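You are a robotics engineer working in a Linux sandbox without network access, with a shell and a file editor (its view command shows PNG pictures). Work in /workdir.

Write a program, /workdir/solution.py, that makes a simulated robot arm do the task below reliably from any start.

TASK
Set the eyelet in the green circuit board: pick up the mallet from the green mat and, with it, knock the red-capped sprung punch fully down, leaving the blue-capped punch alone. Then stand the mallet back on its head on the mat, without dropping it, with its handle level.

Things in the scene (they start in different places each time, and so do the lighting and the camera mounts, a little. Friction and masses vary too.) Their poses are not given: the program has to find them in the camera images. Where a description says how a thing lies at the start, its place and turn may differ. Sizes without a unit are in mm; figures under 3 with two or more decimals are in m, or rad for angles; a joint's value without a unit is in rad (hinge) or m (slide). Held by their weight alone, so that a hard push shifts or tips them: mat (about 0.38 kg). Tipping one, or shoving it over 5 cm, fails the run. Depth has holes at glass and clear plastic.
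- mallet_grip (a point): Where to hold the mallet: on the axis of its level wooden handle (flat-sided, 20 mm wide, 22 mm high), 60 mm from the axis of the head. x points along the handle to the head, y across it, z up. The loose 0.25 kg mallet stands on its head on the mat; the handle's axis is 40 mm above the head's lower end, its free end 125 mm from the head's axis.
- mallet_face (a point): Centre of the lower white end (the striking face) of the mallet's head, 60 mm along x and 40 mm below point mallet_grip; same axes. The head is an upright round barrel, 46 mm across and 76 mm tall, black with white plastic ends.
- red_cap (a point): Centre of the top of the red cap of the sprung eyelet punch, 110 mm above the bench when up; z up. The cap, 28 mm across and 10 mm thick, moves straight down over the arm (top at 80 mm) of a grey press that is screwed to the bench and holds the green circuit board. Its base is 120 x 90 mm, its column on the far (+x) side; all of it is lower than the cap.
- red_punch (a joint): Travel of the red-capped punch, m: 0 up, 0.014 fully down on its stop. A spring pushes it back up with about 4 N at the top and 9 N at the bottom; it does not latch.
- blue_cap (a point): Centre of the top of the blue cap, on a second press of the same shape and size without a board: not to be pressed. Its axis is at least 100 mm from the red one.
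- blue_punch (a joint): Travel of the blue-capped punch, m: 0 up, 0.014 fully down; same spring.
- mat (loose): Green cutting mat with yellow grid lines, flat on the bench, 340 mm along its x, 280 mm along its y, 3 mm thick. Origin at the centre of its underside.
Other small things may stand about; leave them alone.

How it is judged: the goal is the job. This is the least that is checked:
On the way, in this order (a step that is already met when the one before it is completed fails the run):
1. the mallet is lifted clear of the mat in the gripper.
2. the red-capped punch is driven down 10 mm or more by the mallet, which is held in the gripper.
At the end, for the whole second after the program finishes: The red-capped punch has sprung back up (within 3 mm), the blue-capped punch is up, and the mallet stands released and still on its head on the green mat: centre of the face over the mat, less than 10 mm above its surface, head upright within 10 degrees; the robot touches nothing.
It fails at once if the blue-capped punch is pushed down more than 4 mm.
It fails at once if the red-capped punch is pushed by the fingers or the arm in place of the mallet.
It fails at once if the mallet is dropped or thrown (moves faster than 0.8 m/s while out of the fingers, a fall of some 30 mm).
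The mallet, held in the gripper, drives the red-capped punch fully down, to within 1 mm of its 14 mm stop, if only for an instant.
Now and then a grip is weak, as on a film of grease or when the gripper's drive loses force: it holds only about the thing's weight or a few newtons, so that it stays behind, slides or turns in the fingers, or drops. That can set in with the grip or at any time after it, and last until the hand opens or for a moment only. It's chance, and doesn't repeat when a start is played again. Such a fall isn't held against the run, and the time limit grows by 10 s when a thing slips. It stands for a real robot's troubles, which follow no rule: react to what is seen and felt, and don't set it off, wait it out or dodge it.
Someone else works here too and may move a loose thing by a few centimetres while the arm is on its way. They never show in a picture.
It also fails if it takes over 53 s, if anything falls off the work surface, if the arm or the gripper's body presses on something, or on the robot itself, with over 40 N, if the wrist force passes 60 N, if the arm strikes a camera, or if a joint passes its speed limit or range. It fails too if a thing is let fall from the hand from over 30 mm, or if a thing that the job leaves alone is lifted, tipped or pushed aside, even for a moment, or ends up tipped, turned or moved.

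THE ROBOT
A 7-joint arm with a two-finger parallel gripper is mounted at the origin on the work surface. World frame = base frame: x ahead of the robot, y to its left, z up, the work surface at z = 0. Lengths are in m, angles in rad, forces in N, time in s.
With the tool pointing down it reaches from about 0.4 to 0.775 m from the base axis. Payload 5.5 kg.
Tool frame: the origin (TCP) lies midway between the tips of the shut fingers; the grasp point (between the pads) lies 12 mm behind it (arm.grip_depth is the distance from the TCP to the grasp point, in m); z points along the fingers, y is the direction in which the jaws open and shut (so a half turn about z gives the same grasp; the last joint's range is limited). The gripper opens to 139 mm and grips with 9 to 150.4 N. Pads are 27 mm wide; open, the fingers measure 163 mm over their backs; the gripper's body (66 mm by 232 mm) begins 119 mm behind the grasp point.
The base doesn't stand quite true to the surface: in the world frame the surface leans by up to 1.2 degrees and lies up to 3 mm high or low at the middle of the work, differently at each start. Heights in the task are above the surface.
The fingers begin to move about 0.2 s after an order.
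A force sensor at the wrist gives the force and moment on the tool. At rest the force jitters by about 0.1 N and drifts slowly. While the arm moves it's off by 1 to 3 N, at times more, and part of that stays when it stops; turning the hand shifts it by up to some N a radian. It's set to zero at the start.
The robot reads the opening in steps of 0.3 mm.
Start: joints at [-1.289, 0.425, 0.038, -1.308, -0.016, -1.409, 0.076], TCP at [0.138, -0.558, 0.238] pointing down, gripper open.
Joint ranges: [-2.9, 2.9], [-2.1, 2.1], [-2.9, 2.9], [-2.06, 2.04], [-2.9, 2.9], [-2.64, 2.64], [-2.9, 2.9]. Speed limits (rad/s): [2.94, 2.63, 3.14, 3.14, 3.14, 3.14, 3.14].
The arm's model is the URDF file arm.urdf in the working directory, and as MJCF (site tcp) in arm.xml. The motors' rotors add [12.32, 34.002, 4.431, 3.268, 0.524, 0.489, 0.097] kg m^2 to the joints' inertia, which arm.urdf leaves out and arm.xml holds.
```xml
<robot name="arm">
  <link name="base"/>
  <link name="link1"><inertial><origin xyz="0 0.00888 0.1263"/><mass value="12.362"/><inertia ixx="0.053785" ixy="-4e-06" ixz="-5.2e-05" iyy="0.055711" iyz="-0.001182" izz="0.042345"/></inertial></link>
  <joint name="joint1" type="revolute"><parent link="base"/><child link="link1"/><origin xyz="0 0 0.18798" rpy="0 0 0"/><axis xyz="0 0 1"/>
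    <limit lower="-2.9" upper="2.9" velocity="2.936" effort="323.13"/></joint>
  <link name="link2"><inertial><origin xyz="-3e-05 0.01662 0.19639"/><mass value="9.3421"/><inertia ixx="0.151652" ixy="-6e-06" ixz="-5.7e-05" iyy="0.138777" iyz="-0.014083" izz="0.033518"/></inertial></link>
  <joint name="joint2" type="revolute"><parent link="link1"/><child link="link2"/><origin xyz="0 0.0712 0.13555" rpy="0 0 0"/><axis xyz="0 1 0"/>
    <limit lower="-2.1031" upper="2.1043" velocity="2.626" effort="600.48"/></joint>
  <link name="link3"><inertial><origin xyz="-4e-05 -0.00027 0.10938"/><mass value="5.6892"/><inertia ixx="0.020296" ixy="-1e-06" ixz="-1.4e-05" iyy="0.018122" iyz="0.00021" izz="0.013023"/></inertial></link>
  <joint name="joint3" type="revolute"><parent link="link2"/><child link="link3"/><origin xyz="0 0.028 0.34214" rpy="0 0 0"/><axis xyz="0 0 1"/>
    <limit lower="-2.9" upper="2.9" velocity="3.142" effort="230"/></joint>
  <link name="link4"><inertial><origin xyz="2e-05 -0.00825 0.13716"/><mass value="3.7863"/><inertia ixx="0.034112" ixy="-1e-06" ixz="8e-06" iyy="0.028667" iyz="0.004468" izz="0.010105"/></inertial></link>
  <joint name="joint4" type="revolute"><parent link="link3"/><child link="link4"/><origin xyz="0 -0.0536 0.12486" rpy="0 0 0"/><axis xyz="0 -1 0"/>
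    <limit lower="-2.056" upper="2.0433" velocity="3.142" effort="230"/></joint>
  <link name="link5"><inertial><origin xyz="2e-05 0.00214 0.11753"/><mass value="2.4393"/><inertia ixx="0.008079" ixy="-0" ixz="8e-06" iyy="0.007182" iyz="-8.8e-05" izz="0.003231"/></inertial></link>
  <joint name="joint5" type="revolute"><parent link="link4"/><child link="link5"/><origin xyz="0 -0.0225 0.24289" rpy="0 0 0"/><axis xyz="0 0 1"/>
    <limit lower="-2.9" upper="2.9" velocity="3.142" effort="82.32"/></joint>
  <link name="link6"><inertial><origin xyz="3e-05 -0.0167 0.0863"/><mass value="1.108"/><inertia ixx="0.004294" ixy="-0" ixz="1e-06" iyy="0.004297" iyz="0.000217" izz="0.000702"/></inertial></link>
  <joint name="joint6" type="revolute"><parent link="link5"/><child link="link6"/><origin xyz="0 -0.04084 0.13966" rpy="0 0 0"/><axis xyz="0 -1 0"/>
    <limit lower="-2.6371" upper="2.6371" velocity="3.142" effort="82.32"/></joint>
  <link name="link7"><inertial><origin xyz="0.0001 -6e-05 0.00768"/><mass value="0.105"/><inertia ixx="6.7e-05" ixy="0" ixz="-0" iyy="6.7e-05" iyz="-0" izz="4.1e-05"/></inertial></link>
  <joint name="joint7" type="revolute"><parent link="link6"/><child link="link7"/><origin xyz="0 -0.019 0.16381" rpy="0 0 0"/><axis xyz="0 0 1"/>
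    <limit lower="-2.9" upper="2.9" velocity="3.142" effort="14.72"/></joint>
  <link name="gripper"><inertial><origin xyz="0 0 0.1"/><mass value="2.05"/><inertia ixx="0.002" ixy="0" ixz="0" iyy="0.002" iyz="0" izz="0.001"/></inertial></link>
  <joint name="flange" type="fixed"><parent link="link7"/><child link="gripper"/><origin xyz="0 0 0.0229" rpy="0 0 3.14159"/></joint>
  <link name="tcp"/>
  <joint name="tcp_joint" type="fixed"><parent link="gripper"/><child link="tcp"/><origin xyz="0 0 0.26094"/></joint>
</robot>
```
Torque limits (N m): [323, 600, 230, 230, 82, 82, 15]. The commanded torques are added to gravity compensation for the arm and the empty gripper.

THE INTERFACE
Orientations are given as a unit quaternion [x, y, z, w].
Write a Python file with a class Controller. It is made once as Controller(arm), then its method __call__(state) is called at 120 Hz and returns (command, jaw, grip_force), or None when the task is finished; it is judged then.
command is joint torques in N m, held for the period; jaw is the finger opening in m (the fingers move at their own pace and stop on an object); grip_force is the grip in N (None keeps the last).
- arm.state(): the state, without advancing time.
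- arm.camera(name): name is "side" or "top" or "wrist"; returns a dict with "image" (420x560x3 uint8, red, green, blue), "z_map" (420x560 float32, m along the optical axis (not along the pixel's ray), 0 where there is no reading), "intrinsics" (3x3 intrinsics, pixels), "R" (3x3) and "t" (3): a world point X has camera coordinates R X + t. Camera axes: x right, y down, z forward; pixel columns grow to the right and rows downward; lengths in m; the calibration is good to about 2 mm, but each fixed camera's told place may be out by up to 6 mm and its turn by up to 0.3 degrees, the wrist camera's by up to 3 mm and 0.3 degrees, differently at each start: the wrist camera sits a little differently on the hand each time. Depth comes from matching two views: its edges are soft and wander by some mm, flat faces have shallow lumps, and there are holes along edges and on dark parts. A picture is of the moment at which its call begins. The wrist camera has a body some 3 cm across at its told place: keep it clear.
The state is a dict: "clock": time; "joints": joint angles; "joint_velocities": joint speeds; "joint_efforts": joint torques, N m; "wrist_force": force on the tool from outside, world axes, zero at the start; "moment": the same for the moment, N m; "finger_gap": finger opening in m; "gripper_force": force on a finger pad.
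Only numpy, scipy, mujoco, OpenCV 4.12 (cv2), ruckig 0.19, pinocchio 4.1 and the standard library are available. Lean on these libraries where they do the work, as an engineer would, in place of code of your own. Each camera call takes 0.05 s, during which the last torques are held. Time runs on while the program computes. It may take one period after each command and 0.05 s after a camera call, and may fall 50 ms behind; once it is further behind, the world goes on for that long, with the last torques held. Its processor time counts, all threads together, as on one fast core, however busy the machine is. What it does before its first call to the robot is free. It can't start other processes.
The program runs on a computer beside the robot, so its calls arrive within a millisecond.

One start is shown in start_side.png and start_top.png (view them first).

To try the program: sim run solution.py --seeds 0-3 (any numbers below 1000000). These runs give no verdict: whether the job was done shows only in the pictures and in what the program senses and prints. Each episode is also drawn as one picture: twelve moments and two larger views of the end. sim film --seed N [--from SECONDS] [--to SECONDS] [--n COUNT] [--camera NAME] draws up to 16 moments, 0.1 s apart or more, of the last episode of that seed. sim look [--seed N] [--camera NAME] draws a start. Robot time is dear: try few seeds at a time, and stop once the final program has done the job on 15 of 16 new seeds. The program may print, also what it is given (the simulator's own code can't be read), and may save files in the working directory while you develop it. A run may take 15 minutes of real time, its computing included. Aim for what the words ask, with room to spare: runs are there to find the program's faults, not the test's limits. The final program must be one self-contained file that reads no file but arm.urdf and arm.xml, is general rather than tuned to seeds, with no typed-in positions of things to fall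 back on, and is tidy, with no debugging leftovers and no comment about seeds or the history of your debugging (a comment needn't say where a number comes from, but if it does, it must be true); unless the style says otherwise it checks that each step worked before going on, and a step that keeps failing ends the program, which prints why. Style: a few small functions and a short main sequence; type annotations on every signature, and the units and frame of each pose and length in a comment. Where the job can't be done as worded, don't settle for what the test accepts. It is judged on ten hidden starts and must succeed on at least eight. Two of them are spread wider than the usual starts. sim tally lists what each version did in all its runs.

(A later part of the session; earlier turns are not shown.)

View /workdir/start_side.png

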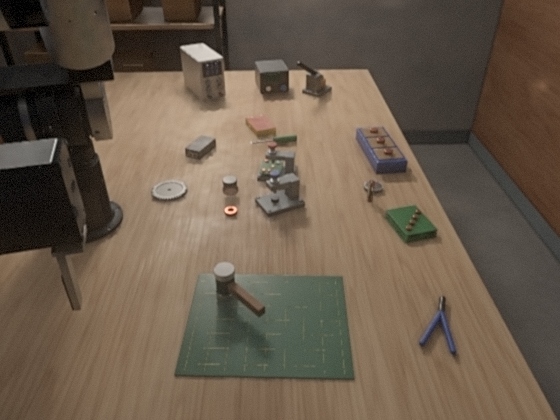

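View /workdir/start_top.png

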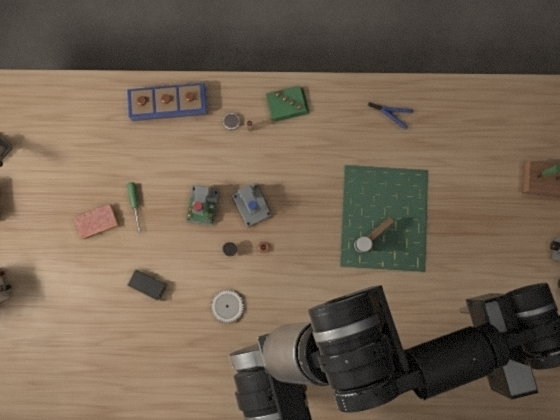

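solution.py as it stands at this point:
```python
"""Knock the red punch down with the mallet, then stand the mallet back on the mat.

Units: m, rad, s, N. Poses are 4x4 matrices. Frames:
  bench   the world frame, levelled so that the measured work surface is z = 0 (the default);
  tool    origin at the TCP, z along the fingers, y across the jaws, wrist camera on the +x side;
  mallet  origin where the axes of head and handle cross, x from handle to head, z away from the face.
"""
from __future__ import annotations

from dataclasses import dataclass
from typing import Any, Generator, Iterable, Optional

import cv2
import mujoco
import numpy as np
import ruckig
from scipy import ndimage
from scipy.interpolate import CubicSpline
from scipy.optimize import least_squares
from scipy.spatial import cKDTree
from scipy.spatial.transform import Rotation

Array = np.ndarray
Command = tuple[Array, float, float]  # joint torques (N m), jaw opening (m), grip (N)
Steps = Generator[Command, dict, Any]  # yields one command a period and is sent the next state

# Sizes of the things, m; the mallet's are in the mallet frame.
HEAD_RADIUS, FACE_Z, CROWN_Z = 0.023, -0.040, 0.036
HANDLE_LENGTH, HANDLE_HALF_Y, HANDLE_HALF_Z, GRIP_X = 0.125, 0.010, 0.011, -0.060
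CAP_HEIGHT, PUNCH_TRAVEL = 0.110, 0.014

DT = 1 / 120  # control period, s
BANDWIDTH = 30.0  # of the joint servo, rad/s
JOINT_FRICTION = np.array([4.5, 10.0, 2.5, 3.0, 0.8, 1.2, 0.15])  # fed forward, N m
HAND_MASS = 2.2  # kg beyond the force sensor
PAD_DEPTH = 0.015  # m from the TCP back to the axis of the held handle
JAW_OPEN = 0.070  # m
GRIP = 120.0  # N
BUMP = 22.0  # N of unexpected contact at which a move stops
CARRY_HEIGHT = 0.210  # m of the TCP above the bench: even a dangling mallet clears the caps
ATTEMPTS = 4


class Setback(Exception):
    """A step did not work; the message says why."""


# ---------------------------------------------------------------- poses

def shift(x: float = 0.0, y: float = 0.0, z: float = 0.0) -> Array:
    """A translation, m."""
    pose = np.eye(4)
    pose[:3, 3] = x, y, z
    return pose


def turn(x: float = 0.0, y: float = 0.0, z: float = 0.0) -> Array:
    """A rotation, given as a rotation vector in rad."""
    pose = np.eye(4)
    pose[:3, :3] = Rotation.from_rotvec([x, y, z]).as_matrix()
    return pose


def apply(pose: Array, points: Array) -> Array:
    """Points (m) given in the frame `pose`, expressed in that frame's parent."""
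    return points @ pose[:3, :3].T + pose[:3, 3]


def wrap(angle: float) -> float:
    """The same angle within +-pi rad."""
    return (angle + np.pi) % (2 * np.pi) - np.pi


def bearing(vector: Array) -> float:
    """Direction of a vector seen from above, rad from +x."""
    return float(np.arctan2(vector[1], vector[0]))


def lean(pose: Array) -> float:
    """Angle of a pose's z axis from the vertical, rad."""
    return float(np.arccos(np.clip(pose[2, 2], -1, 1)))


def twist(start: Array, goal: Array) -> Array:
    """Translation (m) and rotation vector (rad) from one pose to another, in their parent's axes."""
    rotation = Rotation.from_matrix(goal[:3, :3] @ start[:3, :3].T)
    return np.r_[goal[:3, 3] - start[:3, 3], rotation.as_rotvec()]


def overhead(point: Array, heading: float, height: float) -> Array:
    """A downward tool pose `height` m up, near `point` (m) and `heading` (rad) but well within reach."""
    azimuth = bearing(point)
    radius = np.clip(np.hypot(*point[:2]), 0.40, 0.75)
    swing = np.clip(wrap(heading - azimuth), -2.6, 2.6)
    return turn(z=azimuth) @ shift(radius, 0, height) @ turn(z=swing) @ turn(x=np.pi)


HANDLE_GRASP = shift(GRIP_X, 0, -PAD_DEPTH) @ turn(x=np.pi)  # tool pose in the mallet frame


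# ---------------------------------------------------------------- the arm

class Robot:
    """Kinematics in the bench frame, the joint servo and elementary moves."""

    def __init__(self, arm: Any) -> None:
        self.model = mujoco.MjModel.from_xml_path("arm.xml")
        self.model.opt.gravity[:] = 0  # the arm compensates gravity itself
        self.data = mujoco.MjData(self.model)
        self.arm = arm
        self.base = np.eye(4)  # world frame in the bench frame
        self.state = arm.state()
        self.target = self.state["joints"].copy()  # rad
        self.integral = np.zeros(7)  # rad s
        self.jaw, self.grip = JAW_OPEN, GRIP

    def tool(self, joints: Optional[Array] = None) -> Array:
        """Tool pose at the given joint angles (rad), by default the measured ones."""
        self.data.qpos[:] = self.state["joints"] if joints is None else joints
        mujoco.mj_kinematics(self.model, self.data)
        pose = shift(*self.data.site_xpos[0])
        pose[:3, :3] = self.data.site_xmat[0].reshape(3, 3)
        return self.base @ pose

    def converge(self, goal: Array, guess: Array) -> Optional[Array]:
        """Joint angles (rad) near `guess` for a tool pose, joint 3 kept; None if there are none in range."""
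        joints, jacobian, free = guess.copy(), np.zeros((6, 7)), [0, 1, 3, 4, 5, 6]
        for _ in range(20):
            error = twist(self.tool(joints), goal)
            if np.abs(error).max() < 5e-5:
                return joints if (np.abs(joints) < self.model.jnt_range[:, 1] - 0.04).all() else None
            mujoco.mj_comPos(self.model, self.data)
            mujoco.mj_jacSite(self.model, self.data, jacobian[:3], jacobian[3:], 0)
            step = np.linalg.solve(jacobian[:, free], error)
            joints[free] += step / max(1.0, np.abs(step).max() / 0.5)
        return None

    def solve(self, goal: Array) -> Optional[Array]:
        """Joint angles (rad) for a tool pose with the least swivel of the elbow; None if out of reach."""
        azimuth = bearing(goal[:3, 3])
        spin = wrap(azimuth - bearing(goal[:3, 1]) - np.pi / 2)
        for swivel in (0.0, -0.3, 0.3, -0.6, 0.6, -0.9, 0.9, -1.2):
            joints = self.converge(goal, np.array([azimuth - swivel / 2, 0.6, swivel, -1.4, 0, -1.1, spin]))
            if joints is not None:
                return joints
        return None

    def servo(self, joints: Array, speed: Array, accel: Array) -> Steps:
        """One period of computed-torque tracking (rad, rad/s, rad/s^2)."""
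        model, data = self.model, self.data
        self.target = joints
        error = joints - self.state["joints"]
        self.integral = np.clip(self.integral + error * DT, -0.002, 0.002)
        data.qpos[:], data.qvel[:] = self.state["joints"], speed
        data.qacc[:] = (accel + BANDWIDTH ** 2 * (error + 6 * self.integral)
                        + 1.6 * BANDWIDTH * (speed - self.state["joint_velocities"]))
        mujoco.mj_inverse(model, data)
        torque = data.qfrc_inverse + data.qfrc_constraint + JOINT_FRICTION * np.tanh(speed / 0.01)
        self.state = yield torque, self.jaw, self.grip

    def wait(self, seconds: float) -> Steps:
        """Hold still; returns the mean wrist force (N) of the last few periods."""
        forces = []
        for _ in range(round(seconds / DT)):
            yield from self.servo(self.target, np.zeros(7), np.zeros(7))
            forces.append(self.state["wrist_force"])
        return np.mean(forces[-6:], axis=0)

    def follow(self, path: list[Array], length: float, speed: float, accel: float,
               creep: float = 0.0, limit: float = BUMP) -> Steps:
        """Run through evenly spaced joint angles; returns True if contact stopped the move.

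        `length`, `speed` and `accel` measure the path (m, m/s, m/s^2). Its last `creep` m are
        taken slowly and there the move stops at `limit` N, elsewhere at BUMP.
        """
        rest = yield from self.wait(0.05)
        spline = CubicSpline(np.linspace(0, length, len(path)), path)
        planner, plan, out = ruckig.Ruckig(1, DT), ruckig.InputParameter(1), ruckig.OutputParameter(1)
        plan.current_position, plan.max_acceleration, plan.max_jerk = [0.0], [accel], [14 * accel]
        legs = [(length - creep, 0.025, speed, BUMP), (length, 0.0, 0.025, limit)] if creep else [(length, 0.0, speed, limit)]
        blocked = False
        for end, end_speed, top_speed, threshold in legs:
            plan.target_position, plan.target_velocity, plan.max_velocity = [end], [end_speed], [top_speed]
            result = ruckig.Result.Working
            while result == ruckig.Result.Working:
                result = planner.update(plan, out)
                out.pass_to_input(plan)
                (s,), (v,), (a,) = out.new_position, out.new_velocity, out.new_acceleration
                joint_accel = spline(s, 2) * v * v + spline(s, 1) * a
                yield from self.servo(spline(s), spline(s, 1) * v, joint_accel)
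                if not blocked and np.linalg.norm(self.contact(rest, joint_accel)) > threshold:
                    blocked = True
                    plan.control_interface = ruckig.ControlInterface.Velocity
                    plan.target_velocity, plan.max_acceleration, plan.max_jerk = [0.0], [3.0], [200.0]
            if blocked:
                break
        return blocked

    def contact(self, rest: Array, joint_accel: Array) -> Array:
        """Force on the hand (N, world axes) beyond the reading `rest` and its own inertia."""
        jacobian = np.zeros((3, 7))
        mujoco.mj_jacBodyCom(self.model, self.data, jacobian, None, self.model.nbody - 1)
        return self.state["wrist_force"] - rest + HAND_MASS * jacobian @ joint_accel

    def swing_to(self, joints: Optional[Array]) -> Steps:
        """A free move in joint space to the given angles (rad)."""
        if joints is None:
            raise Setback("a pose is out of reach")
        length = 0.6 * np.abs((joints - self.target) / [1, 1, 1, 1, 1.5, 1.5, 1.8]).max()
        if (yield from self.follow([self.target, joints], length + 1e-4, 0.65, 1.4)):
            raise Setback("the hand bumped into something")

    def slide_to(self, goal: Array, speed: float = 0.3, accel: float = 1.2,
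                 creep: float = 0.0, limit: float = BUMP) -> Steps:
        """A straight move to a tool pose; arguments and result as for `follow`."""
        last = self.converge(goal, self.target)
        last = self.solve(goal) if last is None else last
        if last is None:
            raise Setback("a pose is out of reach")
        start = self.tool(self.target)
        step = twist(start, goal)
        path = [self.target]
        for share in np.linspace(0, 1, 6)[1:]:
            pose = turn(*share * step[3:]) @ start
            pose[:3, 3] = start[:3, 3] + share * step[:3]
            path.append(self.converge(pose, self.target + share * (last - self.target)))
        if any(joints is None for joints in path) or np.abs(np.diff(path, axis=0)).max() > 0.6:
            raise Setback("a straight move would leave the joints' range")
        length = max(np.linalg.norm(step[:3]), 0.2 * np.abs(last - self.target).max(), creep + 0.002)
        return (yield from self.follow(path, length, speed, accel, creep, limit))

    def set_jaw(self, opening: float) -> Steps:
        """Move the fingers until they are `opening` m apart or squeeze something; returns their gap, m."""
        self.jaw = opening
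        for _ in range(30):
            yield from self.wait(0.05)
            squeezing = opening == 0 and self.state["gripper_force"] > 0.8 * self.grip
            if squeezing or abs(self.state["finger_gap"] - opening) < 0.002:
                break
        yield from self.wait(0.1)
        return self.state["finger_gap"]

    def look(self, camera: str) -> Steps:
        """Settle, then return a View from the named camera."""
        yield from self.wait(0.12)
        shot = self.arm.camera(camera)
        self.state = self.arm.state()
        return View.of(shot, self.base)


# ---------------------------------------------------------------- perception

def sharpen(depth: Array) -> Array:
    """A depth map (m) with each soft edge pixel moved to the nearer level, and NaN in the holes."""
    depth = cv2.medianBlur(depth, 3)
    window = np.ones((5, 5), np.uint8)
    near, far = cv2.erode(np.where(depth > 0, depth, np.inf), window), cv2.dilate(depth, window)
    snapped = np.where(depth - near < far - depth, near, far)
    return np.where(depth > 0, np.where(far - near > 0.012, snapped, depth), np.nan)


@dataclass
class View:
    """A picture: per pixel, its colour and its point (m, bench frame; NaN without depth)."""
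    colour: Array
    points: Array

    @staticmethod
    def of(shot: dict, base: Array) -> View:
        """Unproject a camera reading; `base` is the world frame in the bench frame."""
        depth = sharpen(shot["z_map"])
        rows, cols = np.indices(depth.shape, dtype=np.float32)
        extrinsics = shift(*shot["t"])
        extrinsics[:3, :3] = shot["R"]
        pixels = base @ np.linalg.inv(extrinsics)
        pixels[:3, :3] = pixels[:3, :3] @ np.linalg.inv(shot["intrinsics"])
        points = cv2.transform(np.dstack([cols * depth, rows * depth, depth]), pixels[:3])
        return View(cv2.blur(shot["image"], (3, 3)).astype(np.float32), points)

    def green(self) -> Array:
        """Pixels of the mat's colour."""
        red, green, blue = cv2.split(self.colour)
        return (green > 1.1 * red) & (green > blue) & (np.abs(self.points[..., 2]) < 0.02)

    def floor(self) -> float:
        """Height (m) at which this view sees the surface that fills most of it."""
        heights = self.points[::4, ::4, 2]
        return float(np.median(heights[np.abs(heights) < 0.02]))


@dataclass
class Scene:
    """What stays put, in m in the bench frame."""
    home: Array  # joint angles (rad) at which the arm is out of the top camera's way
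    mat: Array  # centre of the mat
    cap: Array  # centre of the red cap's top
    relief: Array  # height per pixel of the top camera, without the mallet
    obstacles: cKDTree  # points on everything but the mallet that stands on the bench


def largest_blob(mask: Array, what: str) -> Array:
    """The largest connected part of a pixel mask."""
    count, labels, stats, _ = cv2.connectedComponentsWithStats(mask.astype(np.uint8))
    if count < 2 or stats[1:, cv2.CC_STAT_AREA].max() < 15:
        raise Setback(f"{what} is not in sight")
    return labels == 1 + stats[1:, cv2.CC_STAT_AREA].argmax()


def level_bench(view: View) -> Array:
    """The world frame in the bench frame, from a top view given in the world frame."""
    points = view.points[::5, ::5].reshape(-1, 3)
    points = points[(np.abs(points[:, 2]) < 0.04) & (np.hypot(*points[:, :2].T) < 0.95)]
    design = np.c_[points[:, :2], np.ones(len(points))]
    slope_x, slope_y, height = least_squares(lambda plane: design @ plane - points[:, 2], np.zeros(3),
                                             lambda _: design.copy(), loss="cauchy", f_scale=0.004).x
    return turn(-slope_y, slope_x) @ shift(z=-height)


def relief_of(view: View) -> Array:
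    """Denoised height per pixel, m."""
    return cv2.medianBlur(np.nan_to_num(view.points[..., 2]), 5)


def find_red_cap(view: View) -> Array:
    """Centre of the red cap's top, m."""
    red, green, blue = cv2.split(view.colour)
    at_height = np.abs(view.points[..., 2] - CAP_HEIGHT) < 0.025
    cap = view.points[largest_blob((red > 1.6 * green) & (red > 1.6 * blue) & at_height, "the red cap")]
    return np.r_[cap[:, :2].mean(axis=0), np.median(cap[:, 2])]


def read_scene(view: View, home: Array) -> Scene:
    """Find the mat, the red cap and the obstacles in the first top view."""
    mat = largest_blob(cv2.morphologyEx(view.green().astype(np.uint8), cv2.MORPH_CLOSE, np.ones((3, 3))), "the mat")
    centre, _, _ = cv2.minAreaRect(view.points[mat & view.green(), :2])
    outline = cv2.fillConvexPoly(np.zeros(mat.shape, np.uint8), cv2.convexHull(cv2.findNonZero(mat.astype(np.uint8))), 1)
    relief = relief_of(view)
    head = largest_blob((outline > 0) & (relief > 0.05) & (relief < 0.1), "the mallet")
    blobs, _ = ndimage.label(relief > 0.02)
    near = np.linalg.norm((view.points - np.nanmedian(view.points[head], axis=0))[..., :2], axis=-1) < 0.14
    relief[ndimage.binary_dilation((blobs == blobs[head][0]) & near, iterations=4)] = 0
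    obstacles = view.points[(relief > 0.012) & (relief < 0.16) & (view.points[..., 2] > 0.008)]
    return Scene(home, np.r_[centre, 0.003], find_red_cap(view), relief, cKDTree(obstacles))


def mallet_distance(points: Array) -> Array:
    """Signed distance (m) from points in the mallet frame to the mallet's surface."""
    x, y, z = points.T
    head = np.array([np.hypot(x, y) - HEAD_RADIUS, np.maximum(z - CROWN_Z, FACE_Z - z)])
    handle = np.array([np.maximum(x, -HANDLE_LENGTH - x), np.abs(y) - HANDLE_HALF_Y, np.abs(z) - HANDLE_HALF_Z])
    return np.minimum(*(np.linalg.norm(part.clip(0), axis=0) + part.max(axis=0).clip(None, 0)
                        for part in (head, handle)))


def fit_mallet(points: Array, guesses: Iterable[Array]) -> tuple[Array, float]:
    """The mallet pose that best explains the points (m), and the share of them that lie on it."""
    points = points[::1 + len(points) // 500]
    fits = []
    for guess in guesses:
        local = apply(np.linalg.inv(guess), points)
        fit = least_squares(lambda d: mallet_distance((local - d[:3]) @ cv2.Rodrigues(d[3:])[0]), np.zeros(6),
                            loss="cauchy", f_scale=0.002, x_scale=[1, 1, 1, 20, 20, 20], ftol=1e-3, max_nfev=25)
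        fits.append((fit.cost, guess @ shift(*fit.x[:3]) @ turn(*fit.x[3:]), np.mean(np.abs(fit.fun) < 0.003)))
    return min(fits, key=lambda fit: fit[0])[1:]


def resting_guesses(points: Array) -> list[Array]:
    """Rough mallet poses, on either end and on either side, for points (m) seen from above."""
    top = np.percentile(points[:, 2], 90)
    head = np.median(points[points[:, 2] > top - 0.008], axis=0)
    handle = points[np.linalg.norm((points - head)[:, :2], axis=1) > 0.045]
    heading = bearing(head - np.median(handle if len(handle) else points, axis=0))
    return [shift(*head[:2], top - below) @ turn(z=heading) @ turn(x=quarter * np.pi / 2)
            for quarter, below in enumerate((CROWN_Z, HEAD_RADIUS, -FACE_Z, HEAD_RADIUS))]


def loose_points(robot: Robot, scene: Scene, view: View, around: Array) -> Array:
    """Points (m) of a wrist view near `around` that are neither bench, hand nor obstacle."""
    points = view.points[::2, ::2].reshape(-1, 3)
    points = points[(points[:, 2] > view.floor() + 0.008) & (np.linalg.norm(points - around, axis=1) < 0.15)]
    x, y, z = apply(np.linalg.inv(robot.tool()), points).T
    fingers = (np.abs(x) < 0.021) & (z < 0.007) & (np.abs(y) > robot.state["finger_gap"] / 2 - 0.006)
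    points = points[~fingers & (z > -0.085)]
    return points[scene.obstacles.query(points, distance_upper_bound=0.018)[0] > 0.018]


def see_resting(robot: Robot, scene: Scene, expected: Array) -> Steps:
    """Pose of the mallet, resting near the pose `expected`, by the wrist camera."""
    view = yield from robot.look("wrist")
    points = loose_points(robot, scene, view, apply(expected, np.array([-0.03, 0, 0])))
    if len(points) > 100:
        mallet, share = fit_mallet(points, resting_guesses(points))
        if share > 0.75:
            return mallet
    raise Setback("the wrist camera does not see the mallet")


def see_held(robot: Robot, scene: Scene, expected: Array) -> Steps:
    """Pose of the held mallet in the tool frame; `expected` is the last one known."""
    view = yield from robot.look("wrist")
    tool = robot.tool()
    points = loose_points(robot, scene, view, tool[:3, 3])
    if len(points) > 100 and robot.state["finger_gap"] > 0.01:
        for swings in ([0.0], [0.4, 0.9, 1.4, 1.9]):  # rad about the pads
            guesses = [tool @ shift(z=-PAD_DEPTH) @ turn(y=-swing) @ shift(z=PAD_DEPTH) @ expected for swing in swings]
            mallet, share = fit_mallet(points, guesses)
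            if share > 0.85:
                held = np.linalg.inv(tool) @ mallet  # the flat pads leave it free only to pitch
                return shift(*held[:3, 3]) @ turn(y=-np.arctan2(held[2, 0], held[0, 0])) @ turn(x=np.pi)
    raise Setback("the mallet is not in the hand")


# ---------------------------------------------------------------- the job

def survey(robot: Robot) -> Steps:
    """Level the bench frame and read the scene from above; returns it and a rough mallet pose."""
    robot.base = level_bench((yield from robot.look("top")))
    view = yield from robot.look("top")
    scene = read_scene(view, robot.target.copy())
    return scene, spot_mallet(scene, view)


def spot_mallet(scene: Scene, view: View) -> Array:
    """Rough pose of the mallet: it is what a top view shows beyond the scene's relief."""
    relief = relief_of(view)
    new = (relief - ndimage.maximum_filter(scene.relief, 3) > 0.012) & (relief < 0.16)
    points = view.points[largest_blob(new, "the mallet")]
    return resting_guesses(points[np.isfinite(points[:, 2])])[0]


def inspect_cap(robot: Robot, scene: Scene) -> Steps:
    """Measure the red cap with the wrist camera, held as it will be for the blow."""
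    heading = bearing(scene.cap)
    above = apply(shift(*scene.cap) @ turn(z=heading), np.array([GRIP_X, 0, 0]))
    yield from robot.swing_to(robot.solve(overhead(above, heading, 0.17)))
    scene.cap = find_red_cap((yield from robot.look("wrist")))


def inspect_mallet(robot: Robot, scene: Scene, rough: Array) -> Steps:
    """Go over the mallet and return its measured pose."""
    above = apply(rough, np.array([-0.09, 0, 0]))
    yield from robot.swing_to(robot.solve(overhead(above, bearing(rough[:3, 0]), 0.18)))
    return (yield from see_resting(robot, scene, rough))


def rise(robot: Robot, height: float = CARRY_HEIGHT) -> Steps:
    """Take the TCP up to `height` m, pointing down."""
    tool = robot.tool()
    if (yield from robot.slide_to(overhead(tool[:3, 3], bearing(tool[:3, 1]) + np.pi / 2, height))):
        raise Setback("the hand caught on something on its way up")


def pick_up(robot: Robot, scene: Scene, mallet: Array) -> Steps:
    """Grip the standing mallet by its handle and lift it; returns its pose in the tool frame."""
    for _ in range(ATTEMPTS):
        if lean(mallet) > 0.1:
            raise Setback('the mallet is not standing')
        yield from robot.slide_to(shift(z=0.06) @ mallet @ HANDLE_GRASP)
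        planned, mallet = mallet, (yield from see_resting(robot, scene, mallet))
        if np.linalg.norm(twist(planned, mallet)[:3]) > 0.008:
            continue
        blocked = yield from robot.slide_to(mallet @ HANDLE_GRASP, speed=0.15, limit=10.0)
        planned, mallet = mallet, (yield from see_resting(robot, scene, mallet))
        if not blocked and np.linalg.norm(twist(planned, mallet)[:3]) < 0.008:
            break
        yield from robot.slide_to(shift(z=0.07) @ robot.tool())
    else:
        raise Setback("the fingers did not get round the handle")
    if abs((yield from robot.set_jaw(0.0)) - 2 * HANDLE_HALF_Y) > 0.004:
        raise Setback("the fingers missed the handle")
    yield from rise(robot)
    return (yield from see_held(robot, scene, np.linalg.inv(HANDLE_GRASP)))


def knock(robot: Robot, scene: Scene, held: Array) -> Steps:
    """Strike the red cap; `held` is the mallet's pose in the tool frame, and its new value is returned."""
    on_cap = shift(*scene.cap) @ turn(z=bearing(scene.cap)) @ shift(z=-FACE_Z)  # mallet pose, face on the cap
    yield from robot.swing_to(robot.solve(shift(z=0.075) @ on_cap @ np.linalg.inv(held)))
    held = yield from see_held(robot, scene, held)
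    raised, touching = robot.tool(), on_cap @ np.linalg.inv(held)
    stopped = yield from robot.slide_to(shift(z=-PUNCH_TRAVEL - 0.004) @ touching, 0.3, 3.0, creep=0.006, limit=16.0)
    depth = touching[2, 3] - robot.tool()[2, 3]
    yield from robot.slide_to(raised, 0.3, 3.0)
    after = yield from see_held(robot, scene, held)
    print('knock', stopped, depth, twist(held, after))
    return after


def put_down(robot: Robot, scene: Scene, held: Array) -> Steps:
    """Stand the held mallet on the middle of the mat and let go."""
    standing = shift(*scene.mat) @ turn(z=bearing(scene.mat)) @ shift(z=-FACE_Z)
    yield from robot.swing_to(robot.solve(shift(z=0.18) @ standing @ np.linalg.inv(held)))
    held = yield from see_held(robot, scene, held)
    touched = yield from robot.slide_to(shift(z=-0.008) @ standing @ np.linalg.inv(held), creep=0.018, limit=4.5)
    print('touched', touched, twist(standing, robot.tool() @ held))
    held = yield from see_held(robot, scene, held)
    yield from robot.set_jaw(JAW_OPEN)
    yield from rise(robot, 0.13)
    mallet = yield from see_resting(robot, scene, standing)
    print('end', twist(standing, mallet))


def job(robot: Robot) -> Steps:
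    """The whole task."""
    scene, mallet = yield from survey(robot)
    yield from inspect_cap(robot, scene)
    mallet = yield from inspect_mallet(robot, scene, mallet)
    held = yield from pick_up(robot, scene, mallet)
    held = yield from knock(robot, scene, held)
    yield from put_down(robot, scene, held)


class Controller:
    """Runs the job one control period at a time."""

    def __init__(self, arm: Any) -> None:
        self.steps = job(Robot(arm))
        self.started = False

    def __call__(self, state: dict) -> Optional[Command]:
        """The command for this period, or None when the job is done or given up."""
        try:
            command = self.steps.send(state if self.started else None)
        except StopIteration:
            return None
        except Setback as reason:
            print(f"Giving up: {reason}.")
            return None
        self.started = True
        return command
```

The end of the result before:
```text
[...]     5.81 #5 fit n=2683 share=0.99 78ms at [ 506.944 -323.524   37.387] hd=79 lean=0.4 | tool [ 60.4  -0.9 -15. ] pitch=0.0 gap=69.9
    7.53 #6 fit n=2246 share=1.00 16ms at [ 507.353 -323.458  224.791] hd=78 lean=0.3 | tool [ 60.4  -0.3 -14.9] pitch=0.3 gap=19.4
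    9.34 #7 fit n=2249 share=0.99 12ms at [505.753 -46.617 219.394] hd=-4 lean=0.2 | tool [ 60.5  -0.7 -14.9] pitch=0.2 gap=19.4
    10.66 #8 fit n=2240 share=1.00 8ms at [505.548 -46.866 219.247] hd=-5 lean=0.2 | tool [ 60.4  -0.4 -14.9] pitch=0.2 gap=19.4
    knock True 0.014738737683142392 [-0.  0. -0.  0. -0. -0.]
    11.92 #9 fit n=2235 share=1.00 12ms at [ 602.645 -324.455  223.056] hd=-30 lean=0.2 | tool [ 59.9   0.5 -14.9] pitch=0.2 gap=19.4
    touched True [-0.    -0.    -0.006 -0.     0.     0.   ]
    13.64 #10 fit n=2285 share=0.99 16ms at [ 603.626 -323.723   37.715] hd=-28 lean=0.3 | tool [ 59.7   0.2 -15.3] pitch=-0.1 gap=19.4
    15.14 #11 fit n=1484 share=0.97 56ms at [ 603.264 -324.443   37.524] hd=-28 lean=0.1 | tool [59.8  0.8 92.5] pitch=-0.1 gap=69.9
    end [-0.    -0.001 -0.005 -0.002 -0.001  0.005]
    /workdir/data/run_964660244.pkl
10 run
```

```bash
cd /workdir; cp solution.py dev/v1.py; python - <<'E'
s=open('solution.py').read()
def rep(a,b):
    global s
    assert s.count(a)==1,a
    s=s.replace(a,b)
def between(a,b,new):
    global s
    i=s.index(a);j=s.index(b,i);s=s[:i]+new+s[j:]
rep('''ATTEMPTS = 4
''','''MAX_TILT = 1.25  # rad from the vertical at which the hand still clears the bench
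MAX_SLIP = 0.17  # rad the mallet may have turned in the fingers and still be used for the blow
ATTEMPTS = 3  # at lining up the fingers, and at the blow
MAX_ROUNDS = 7  # of taking up the mallet and putting it down
''')
rep('''HAND_MASS =''','''JOINT_PACE = np.array([1, 1, 1, 1, 1.5, 1.5, 1.8])  # relative speeds in a move
SWIVELS = (0.0, -0.3, 0.3, -0.6, 0.6, -0.9, 0.9, -1.2, 1.2)  # angles of joint 3 to try, rad
HAND_MASS =''')
rep("JAW_OPEN = 0.070  # m","JAW_OPEN = 0.075  # m")
between("def overhead(","HANDLE_GRASP =",'''def overhead(point: Array, heading: float, height: float) -> Array:
    """A downward tool pose `height` m up, x towards `heading` (rad), as near `point` (m) as reach allows."""
    radius = np.hypot(*point[:2])
    return shift(*point[:2] * np.clip(radius, 0.42, 0.75) / radius, height) @ turn(z=heading) @ turn(x=np.pi)


def pitch(held: Array) -> float:
    """How far the head has swung down about the pads (rad), from the mallet's pose in the tool frame."""
    return float(np.arctan2(held[2, 0], held[0, 0]))


def underside(mallet: Array) -> float:
    """Height of the lowest point of a mallet in this pose, m."""
    axis, along = mallet[2, 2], mallet[2, 0]
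    rim = min(FACE_Z * axis, CROWN_Z * axis) - HEAD_RADIUS * np.sqrt(max(0.0, 1 - axis ** 2))
    return mallet[2, 3] + min(rim, -HANDLE_LENGTH * along - HANDLE_HALF_Z)


''')
rep('''        self.state = arm.state()
''','''        self.top_fix = np.eye(4)  # brings the top camera's points into line with the wrist camera's
        self.state = arm.state()
''')
rep('''        self.jaw, self.grip = JAW_OPEN, GRIP
''','''        self.jaw = JAW_OPEN  # m
''')
rep("yield torque, self.jaw, self.grip","yield torque, self.jaw, GRIP")
rep("0.8 * self.grip","0.8 * GRIP")
between("    def solve(","    def servo(",'''    def solve(self, goal: Array, near: Optional[Array] = None) -> Optional[Array]:
        """Joint angles (rad) for a tool pose, with the least swivel of the elbow; None if out of reach.

        Given the angles `near`, the result continues from them without unwinding the wrist.
        """
        if near is None:
            azimuth = bearing(goal[:3, 3] - 0.45 * goal[:3, 2])  # of the wrist
            near = np.array([azimuth, 0.6, 0, -1.4, 0, -1.1, wrap(azimuth - bearing(goal[:3, 1]) - np.pi / 2)])
        for swivel in SWIVELS:
            joints = self.converge(goal, near + (swivel - near[2]) * np.array([-0.5, 0, 1, 0, 0, 0, 0]))
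            if joints is not None:
                return joints
        return None

''')
rep("rest = yield from self.wait(0.05)","rest = yield from self.wait(0.03)")
rep("np.mean(forces[-6:], axis=0)","np.mean(forces[-2:], axis=0)")
rep("returns the mean wrist force (N) of the last few periods","returns the wrist force (N, world axes) at the end")
rep('''        legs = [(length - creep, 0.025, speed, BUMP), (length, 0.0, 0.025, limit)] if creep else [(length, 0.0, speed, limit)]
''','''        legs = [(length, 0.0, speed, limit)]
        if creep:
            legs = [(length - creep, CREEP_SPEED, speed, BUMP), (length, 0.0, CREEP_SPEED, limit)]
''')
rep("CARRY_HEIGHT =","CREEP_SPEED = 0.025  # m/s at which a hard contact is met\nCARRY_HEIGHT =")
between("    def swing_to(","        start = self.tool(self.target)",'''    def swing_to(self, goal: Array) -> Steps:
        """A free move in joint space to a tool pose."""
        joints = self.solve(goal)
        if joints is None:
            raise Setback("a pose is out of reach")
        length = 0.6 * np.abs((joints - self.target) / JOINT_PACE).max()
        if (yield from self.follow([self.target, joints], length + 1e-4, 0.65, 1.4)):
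            raise Setback("the hand bumped into something")

    def slide_to(self, goal: Array, speed: float = 0.3, accel: float = 1.2,
                 creep: float = 0.0, limit: float = BUMP) -> Steps:
        """A straight move to a tool pose; arguments and result as for `follow`."""
        last = self.converge(goal, self.target)
        last = self.solve(goal, self.target) if last is None else last
        if last is None:
            raise Setback("a pose is out of reach")
''')
rep('''        if any(joints is None for joints in path) or np.abs(np.diff(path, axis=0)).max() > 0.6:
            raise Setback("a straight move would leave the joints' range")
        length = max(np.linalg.norm(step[:3]), 0.2 * np.abs(last - self.target).max(), creep + 0.002)
''','''        if any(joints is None for joints in path) or np.abs(np.diff(path, axis=0)).max() > 0.7:
            raise Setback("a straight move would leave the joints' range")
        length = max(np.linalg.norm(step[:3]), 0.25 * np.abs((last - self.target) / JOINT_PACE).max(), creep + 0.002)
''')
rep("return View.of(shot, self.base)",'return View.of(shot, self.top_fix @ self.base if camera == "top" else self.base)')
rep('''    def green(self)''','''    def moved(self, pose: Array) -> View:
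        """The same view with its points transformed by `pose`."""
        return View(self.colour, cv2.transform(self.points, pose[:3]))

    def green(self)''')
rep("    home: Array  # joint angles (rad) at which the arm is out of the top camera's way","    home: Array  # tool pose at which the arm is out of the top camera's way")
rep("def read_scene(view: View, home: Array)","def read_scene(view: View, home: Array, cap: Array)")
rep('"""Find the mat, the red cap and the obstacles in the first top view."""','"""Find the mat and the obstacles in the first top view; `home` and `cap` are as in Scene."""')
rep("find_red_cap(view), relief","cap, relief")
between("def see_resting(","class Controller",'''def spot_mallet(scene: Scene, view: View) -> Array:
    """Rough pose of the mallet: it is what a top view shows beyond the scene's relief."""
    relief = relief_of(view)
    new = (relief - ndimage.maximum_filter(scene.relief, 3) > 0.012) & (relief < 0.16)
    points = view.points[largest_blob(new, "the mallet")]
    return resting_guesses(points[np.isfinite(points[:, 2])])[0]


def see_resting(robot: Robot, scene: Scene, expected: Array) -> Steps:
    """Pose of the mallet, resting near the pose `expected`, by the wrist camera."""
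    view = yield from robot.look("wrist")
    points = loose_points(robot, scene, view, apply(expected, np.array([-0.03, 0, 0])))
    if len(points) > 200:
        mallet, share = fit_mallet(points, resting_guesses(points))
        if share > 0.7:
            return mallet
    raise Setback("the wrist camera does not find the mallet")


def see_held(robot: Robot, scene: Scene, expected: Array) -> Steps:
    """Pose in the tool frame of the mallet held by its handle; `expected` is the last one known."""
    view = yield from robot.look("wrist")
    if robot.state["finger_gap"] < HANDLE_HALF_Y:
        raise Setback("the mallet slipped out of the fingers")
    tool = robot.tool()
    points = loose_points(robot, scene, view, tool[:3, 3])
    if len(points) < 50:
        return expected
    pads = shift(z=-PAD_DEPTH)
    mallet, share = fit_mallet(points, [tool @ expected])
    if share < 0.9:
        mallet, _ = fit_mallet(points, [tool @ pads @ turn(y=-swing) @ shift(slid) @ np.linalg.inv(HANDLE_GRASP @ pads)
                                        for swing in (0.0, 0.4, 0.8, 1.2, 1.6, 2.0) for slid in (0.0, 0.03)])
    held = np.linalg.inv(tool) @ mallet
    return shift(*held[:3, 3]) @ turn(y=-pitch(held)) @ turn(x=np.pi)  # flat pads leave it no other turn


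# ---------------------------------------------------------------- the job

def survey(robot: Robot) -> Steps:
    """Read the scene from above and the red cap from close by; returns it and a rough mallet pose."""
    top = yield from robot.look("top")
    robot.base = level_bench(top)
    top, home = top.moved(robot.base), robot.tool()
    rough_cap = find_red_cap(top)
    heading = bearing(rough_cap)
    yield from robot.swing_to(overhead(rough_cap + GRIP_X * turn(z=heading)[:3, 0], heading, 0.18))
    cap = find_red_cap((yield from robot.look("wrist")))
    rise_of_bench = cap[2] - CAP_HEIGHT  # the cap ties the two cameras together
    robot.base = shift(z=-rise_of_bench) @ robot.base
    robot.top_fix = shift(*(cap - rough_cap)[:2], rise_of_bench)
    top = top.moved(shift(*(cap - rough_cap)[:2]))
    scene = read_scene(top, home, np.r_[cap[:2], CAP_HEIGHT])
    return scene, spot_mallet(scene, top)


def rise(robot: Robot) -> Steps:
    """Take the hand up to carrying height, pointing down, with the wrist eased off its limit."""
    tool, spin = robot.tool(), robot.target[6]
    heading = bearing(tool[:3, 1]) + np.pi / 2 + spin - np.clip(spin, -2.4, 2.4)
    if (yield from robot.slide_to(overhead(tool[:3, 3], heading, CARRY_HEIGHT))):
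        raise Setback("the hand caught on something on its way up")


def hover(robot: Robot, point: Array, heading: float) -> Steps:
    """Go to carrying height over `point` (m), turned as near `heading` (rad) as the wrist easily goes."""
    azimuth = bearing(point)
    yield from robot.swing_to(overhead(point, azimuth + np.clip(wrap(heading - azimuth), -2.6, 2.6), CARRY_HEIGHT))


def find_mallet(robot: Robot, scene: Scene, rough: Optional[Array]) -> Steps:
    """Go over the mallet and return its measured pose; without a `rough` pose, search the bench first."""
    if rough is None:
        yield from robot.swing_to(scene.home)
        rough = spot_mallet(scene, (yield from robot.look("top")))
    yield from hover(robot, apply(rough, np.array([-0.08, 0, 0])), bearing(rough[:3, 0]))
    return (yield from see_resting(robot, scene, rough))


def straddle_handle(robot: Robot, scene: Scene, mallet: Array) -> Steps:
    """Bring the open fingers round the handle, following the mallet if it is moved meanwhile."""
    for _ in range(ATTEMPTS):
        for height in (0.06, 0.0):  # m above the grasp
            if lean(mallet) > 0.4:
                raise Setback("the mallet has fallen over")
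            blocked = yield from robot.slide_to(shift(z=height) @ mallet @ HANDLE_GRASP, speed=0.2, limit=10.0)
            planned, mallet = mallet, (yield from see_resting(robot, scene, mallet))
            error = twist(planned, mallet)
            if blocked or np.linalg.norm(error[:3]) > 0.008 or np.linalg.norm(error[3:]) > 0.12:
                break
        else:
            return
        yield from robot.slide_to(shift(z=0.065 - height) @ robot.tool())
    raise Setback("the fingers did not get round the handle")


def pick_up(robot: Robot, scene: Scene, mallet: Array) -> Steps:
    """Grip the standing mallet by its handle and lift it; returns its pose in the tool frame."""
    yield from straddle_handle(robot, scene, mallet)
    if abs((yield from robot.set_jaw(0.0)) - 2 * HANDLE_HALF_Y) > 0.004:
        yield from robot.set_jaw(JAW_OPEN)
        raise Setback("the fingers missed the handle")
    gripped = robot.tool()
    yield from robot.slide_to(shift(z=0.015) @ gripped)
    held = yield from see_held(robot, scene, np.linalg.inv(HANDLE_GRASP))
    if abs(pitch(held)) > 0.07 or held[2, 3] > 0.008 - PAD_DEPTH:
        yield from robot.slide_to(gripped, speed=0.05, limit=8.0)
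        yield from robot.set_jaw(JAW_OPEN)
        raise Setback("the mallet stayed behind when the hand rose")
    yield from rise(robot)
    return (yield from see_held(robot, scene, held))


def knock(robot: Robot, scene: Scene, held: Array) -> Steps:
    """Strike the red cap with the mallet, `held` in the tool frame.

    Returns whether the punch met its stop, and the mallet's new pose in the tool frame.
    """
    on_cap = shift(*scene.cap) @ turn(z=bearing(scene.cap)) @ shift(z=-FACE_Z)  # mallet with its face on the cap
    for _ in range(ATTEMPTS):
        if abs(pitch(held)) > MAX_SLIP:
            break
        raised = shift(z=0.075) @ on_cap @ np.linalg.inv(held)
        yield from robot.swing_to(raised)
        held = yield from see_held(robot, scene, held)
        if abs(pitch(held)) > MAX_SLIP:
            break
        beyond_stop = shift(z=-PUNCH_TRAVEL - 0.004) @ on_cap @ np.linalg.inv(held)
        stopped = yield from robot.slide_to(beyond_stop, speed=0.3, accel=3.0, creep=0.006, limit=16.0)
        bottom = robot.tool()
        yield from robot.slide_to(raised, speed=0.3, accel=3.0, limit=np.inf)
        before, held = held, (yield from see_held(robot, scene, held))
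        travels = np.array([CAP_HEIGHT - underside(bottom @ pose) for pose in (before, held)])
        if stopped and np.abs(travels - PUNCH_TRAVEL).max() < 0.0025:
            print(f"The punch met its stop after {1000 * travels[0]:.1f} mm.")
            return True, held
        print("The blow did not clearly reach the stop.")
    return False, held


def over_mat(scene: Scene, held: Array, tilt: float, gap: float) -> Array:
    """Tool pose, pitched head-up by `tilt` rad, that has the `held` mallet `gap` m above the mat's middle."""
    heading = bearing(scene.mat) + np.copysign(1.2, -scene.mat[1])  # a tilted hand leans away from the presses
    tool = turn(z=heading) @ turn(y=-tilt) @ turn(x=np.pi)
    mallet = tool @ held
    return shift(*scene.mat + [-mallet[0, 3], -mallet[1, 3], gap - underside(mallet)]) @ tool


def lower_and_release(robot: Robot, scene: Scene, held: Array, tilt: float) -> Steps:
    """Set the mallet on the mat by feel and let go; arguments as for `over_mat`. Returns its pose."""
    if not (yield from robot.slide_to(over_mat(scene, held, tilt, -0.015), speed=0.2, creep=0.023, limit=4.5)):
        raise Setback("the mallet did not meet the mat")
    mallet = robot.tool() @ held
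    yield from robot.set_jaw(JAW_OPEN)
    yield from robot.slide_to(shift(z=0.04) @ robot.tool(), limit=10.0)
    yield from rise(robot)
    return mallet


def put_down(robot: Robot, scene: Scene, held: Array) -> Steps:
    """Stand the mallet on the mat, tilting the hand to undo any slip; returns the mallet's pose."""
    for gap in (0.18, 0.06):  # m; a second look, for it may turn again on the way
        tilt = np.clip(pitch(held), -0.5, MAX_TILT)
        goal = over_mat(scene, held, tilt, gap)
        goal[2, 3] = min(goal[2, 3], CARRY_HEIGHT)
        yield from (robot.swing_to if gap > 0.1 else robot.slide_to)(goal)
        held = yield from see_held(robot, scene, held)
    return (yield from lower_and_release(robot, scene, held, np.clip(pitch(held), -0.5, MAX_TILT)))


def head_grasp(robot: Robot, mallet: Array) -> Array:
    """Tool pose that pinches a fallen mallet's head from above, so that pitching up rights it a quarter turn."""
    if lean(mallet) < 0.75 * np.pi:  # on its side: beside the handle, the crown towards tool +x
        pinch, headings = apply(mallet, np.array([0, 0, CROWN_Z - 0.004])) - [0, 0, 0.010], [bearing(mallet[:3, 2])]
    else:  # upside down: above the handle, either way round
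        pinch = apply(mallet, np.array([0, 0, FACE_Z + 0.017]))
        headings = sorted((bearing(side * mallet[:3, 1]) for side in (1, -1)), key=lambda h: abs(wrap(h - bearing(pinch))))
    for tilt in (0.26, 0.13, 0.0):  # rad
        grasp = shift(*pinch) @ turn(z=headings[0]) @ turn(y=tilt) @ turn(x=np.pi)
        if robot.solve(grasp) is not None and robot.solve(shift(z=0.07) @ grasp) is not None:
            return grasp
    raise Setback("the fallen mallet is out of reach")


def quarter_turn(robot: Robot, scene: Scene, mallet: Array) -> Steps:
    """Bring a fallen mallet to the mat: from its side onto its face, or from upside down onto its side."""
    grasp = head_grasp(robot, mallet)
    yield from hover(robot, grasp[:3, 3], bearing(grasp[:3, 0]))
    yield from robot.slide_to(shift(z=0.07) @ grasp)
    if (yield from robot.slide_to(grasp, speed=0.15, creep=0.022, limit=6.0)):
        raise Setback("the fingers met something beside the head")
    held = np.linalg.inv(robot.tool()) @ mallet
    if abs((yield from robot.set_jaw(0.0)) - 2 * HEAD_RADIUS) > 0.006:
        yield from robot.set_jaw(JAW_OPEN)
        raise Setback("the fingers missed the head")
    yield from robot.slide_to(shift(z=0.04) @ robot.tool())
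    yield from rise(robot)
    yield from robot.swing_to(over_mat(scene, held, MAX_TILT, 0.13))
    if robot.state["finger_gap"] < HEAD_RADIUS:
        raise Setback("the head slipped out of the fingers")
    return (yield from lower_and_release(robot, scene, held, MAX_TILT))


def stands_on_mat(scene: Scene, mallet: Array) -> bool:
    """Whether a mallet in this pose stands on its face, well inside the mat."""
    offset = apply(mallet, np.array([0, 0, FACE_Z])) - scene.mat
    return lean(mallet) < 0.07 and np.hypot(*offset[:2]) < 0.08 and abs(offset[2]) < 0.008


def free_hand(robot: Robot, scene: Scene) -> Steps:
    """After a setback: put down whatever is still held, and leave the open hand at carrying height."""
    if robot.jaw == 0 and robot.state["finger_gap"] > HANDLE_HALF_Y:
        yield from rise(robot)
        yield from robot.swing_to(overhead(scene.mat, bearing(scene.mat), CARRY_HEIGHT))
        yield from robot.slide_to(overhead(scene.mat, bearing(scene.mat), 0.01), speed=0.04, accel=0.3, limit=4.5)
    yield from robot.set_jaw(JAW_OPEN)
    yield from rise(robot)


def job(robot: Robot) -> Steps:
    """The whole task. Each round starts from what the cameras show, so a slip costs only a round."""
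    scene, rough = yield from survey(robot)
    knocked = False
    for _ in range(MAX_ROUNDS):
        try:
            mallet = yield from find_mallet(robot, scene, rough)
            if knocked and stands_on_mat(scene, mallet):
                print("Done: the mallet stands on the mat.")
                return
            if lean(mallet) > np.pi / 4:
                rough = yield from quarter_turn(robot, scene, mallet)
                continue
            held = yield from pick_up(robot, scene, mallet)
            if not knocked:
                knocked, held = yield from knock(robot, scene, held)
            rough = yield from put_down(robot, scene, held)
        except Setback as reason:
            print(f"Setback: {reason}.")
            rough = None
            yield from free_hand(robot, scene)
    raise Setback(f"the job is not done after {MAX_ROUNDS} rounds")


''')
open('solution.py','w').write(s)
E
cat > dev/kin.py <<'E'
# kinematic dry run of the moves over many poses: reach, joint speeds, lowest points
import sys;sys.path.insert(0,'.')
import solution as S
from solution import *
import collections,time
np.set_printoptions(precision=3,suppress=True,linewidth=200)
Q0=np.array([-1.289,0.425,0.038,-1.308,-0.016,-1.409,0.076])
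class A:
    def state(s):return dict(joints=Q0.copy(),finger_gap=.02)
W={}
def follow(s,path,length,speed,accel,creep=0,limit=0):
    sp=CubicSpline(np.linspace(0,length,len(path)),path);u=np.linspace(0,length,15)
    vpk=min(speed,np.sqrt(accel*length));W['v']=max(W.get('v',0),np.abs(sp(u,1)).max()*vpk);W['q']=min(W.get('q',9),(s.model.jnt_range[:,1]-np.abs(sp(u))).min())
    z=[s.tool(q)[2,3] for q in sp(u)]
    if len(path)==2:W['dip']=max(W.get('dip',0),min(z[0],z[-1])-min(z))
    W['t']=W.get('t',0)+length/vpk+vpk/accel
    s.target=path[-1];s.state['joints']=path[-1];return limit in(4.5,16.)
    yield
Robot.follow=follow
def jaw(s,o):
    s.state['finger_gap']=W['gap'];return W['gap']
    yield
Robot.set_jaw=jaw
def sr(r,sc,e):
    return W['m']
    yield
def sh(r,sc,e):
    return W.get('held',e)
    yield
S.see_resting=sr;S.see_held=sh;S.print=lambda *a:None
def run(g):
    try:next(g)
    except StopIteration as e:return e.value
rng=np.random.default_rng(0)
for mode in('stand','slip','lie','inv'):
  C=collections.Counter();R=[]
  for i in range(300):
    W.clear();r=Robot(A());mat=np.array([rng.uniform(.41,.67),rng.uniform(-.38,-.12),.003]);cap=np.array([rng.uniform(.44,.7),rng.uniform(-.08,.38),.11])
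    sc=Scene(r.tool(),mat,cap,None,None);az=rng.uniform(-.8,-.1) if mode in('stand','slip') else rng.uniform(-.7,.6);rad=rng.uniform(.41,.77);h=rng.uniform(-np.pi,np.pi)
    if mode=='stand' and i%2:h=az+np.pi+rng.uniform(-.35,.35)
    m=turn(z=az)@shift(rad,0,0)@turn(z=h-az)
    m=m@{'lie':shift(z=.026)@turn(x=np.pi/2),'inv':shift(z=.039)@turn(x=np.pi)}.get(mode,shift(.06,0,.043));W['m']=m;W['gap']=.046 if mode in('lie','inv') else .02
    st='find';sw=0
    try:
        run(find_mallet(r,sc,turn(z=0)@m@turn(z=rng.normal()*.04*(mode=='stand'))))
        if mode in('lie','inv'):st='qt';x=run(quarter_turn(r,sc,m))
        else:
            st='pick';held=run(pick_up(r,sc,m));st='knock';run(knock(r,sc,held))
            if mode=='slip':sw=rng.uniform(-.6,1.9);held=shift(z=-.015)@turn(y=-sw)@shift(z=.015)@held
            st='put';x=run(put_down(r,sc,held))
        st='again';run(find_mallet(r,sc,x));C['ok']+=1;R.append([W['v'],W['q'],W['dip'],W['t'],lean(x)])
    except Setback as e:
        C[st,str(e)]+=1
        if C[st,str(e)]<7:print(mode,st,e,round(rad,2),round(wrap(h-az),2),mat,round(sw,2),r.target)
  print(mode,dict(C),np.min(R,0),np.max(R,0))
E
python dev/kin.py
```

```text
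stand pick a pose is out of reach 0.42 2.91 [ 0.551 -0.137  0.003] 0 [-0.113  0.263  0.    -1.981  0.    -0.897 -2.827]
stand pick a pose is out of reach 0.41 3.09 [ 0.581 -0.201  0.003] 0 [-0.249  0.151  0.    -1.76   0.    -1.231 -2.515]
stand pick a pose is out of reach 0.47 3.04 [ 0.584 -0.268  0.003] 0 [-0.437  0.289  0.3   -1.939 -0.105 -0.929 -2.851]
stand pick a pose is out of reach 0.46 3.07 [ 0.481 -0.28   0.003] 0 [-0.13   0.244  0.    -1.644 -0.    -1.254 -2.523]
stand pick a pose is out of reach 0.45 3.04 [ 0.601 -0.226  0.003] 0 [-0.954  0.255  0.3   -1.988 -0.094 -0.912 -2.855]
stand pick a pose is out of reach 0.41 2.86 [ 0.5   -0.2    0.003] 0 [-0.077  0.25   0.    -2.     0.    -0.891 -2.771]
stand {'ok': 286, ('pick', 'a pose is out of reach'): 14} [ 1.145  0.041  0.    10.579  0.   ] [ 1.95   0.735  0.023 13.657  0.   ]
slip pick a pose is out of reach 0.46 3.01 [ 0.507 -0.253  0.003] 0 [-0.8    0.268  0.3   -1.969 -0.099 -0.918 -2.822]
slip pick a pose is out of reach 0.43 2.93 [ 0.439 -0.237  0.003] 0 [-0.501  0.274  0.    -1.967  0.    -0.901 -2.841]
slip {'ok': 298, ('pick', 'a pose is out of reach'): 2} [ 1.123  0.042  0.    10.53   0.   ] [ 3.151  0.735  0.083 13.697  0.642]
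lie qt the fallen mallet is out of reach 0.42 -2.03 [ 0.47  -0.295  0.003] 0 [-0.095  0.203  0.    -1.696  0.    -1.243  2.271]
lie qt the fallen mallet is out of reach 0.49 -1.63 [ 0.51  -0.158  0.003] 0 [ 0.119  0.293  0.    -1.577 -0.    -1.271  1.862]
lie qt the fallen mallet is out of reach 0.46 -1.61 [ 0.511 -0.197  0.003] 0 [-0.216  0.222  0.    -1.672 -0.    -1.248  1.86 ]
lie qt the fallen mallet is out of reach 0.42 -1.61 [ 0.667 -0.287  0.003] 0 [ 0.292  0.139  0.    -1.774  0.    -1.229  1.88 ]
lie qt the fallen mallet is out of reach 0.45 -1.71 [ 0.461 -0.135  0.003] 0 [-0.118  0.217  0.    -1.678 -0.    -1.246  1.959]
lie qt the fallen mallet is out of reach 0.42 -1.9 [ 0.458 -0.139  0.003] 0 [-0.425  0.19   0.    -1.713  0.    -1.239  2.154]
lie {'ok': 291, ('qt', 'the fallen mallet is out of reach'): 9} [2.138 0.042 0.042 9.805 0.061] [ 4.63   0.354  0.099 13.798  0.321]
inv qt a straight move would leave the joints' range 0.43 2.69 [ 0.419 -0.121  0.003] 0 [-1.456  0.977  0.3   -1.814  0.758 -1.313 -2.682]
inv {'ok': 299, ('qt', "a straight move would leave the joints' range"): 1} [2.16  0.047 0.009 9.204 1.632] [ 4.841  0.539  0.067 12.151  1.762]
```

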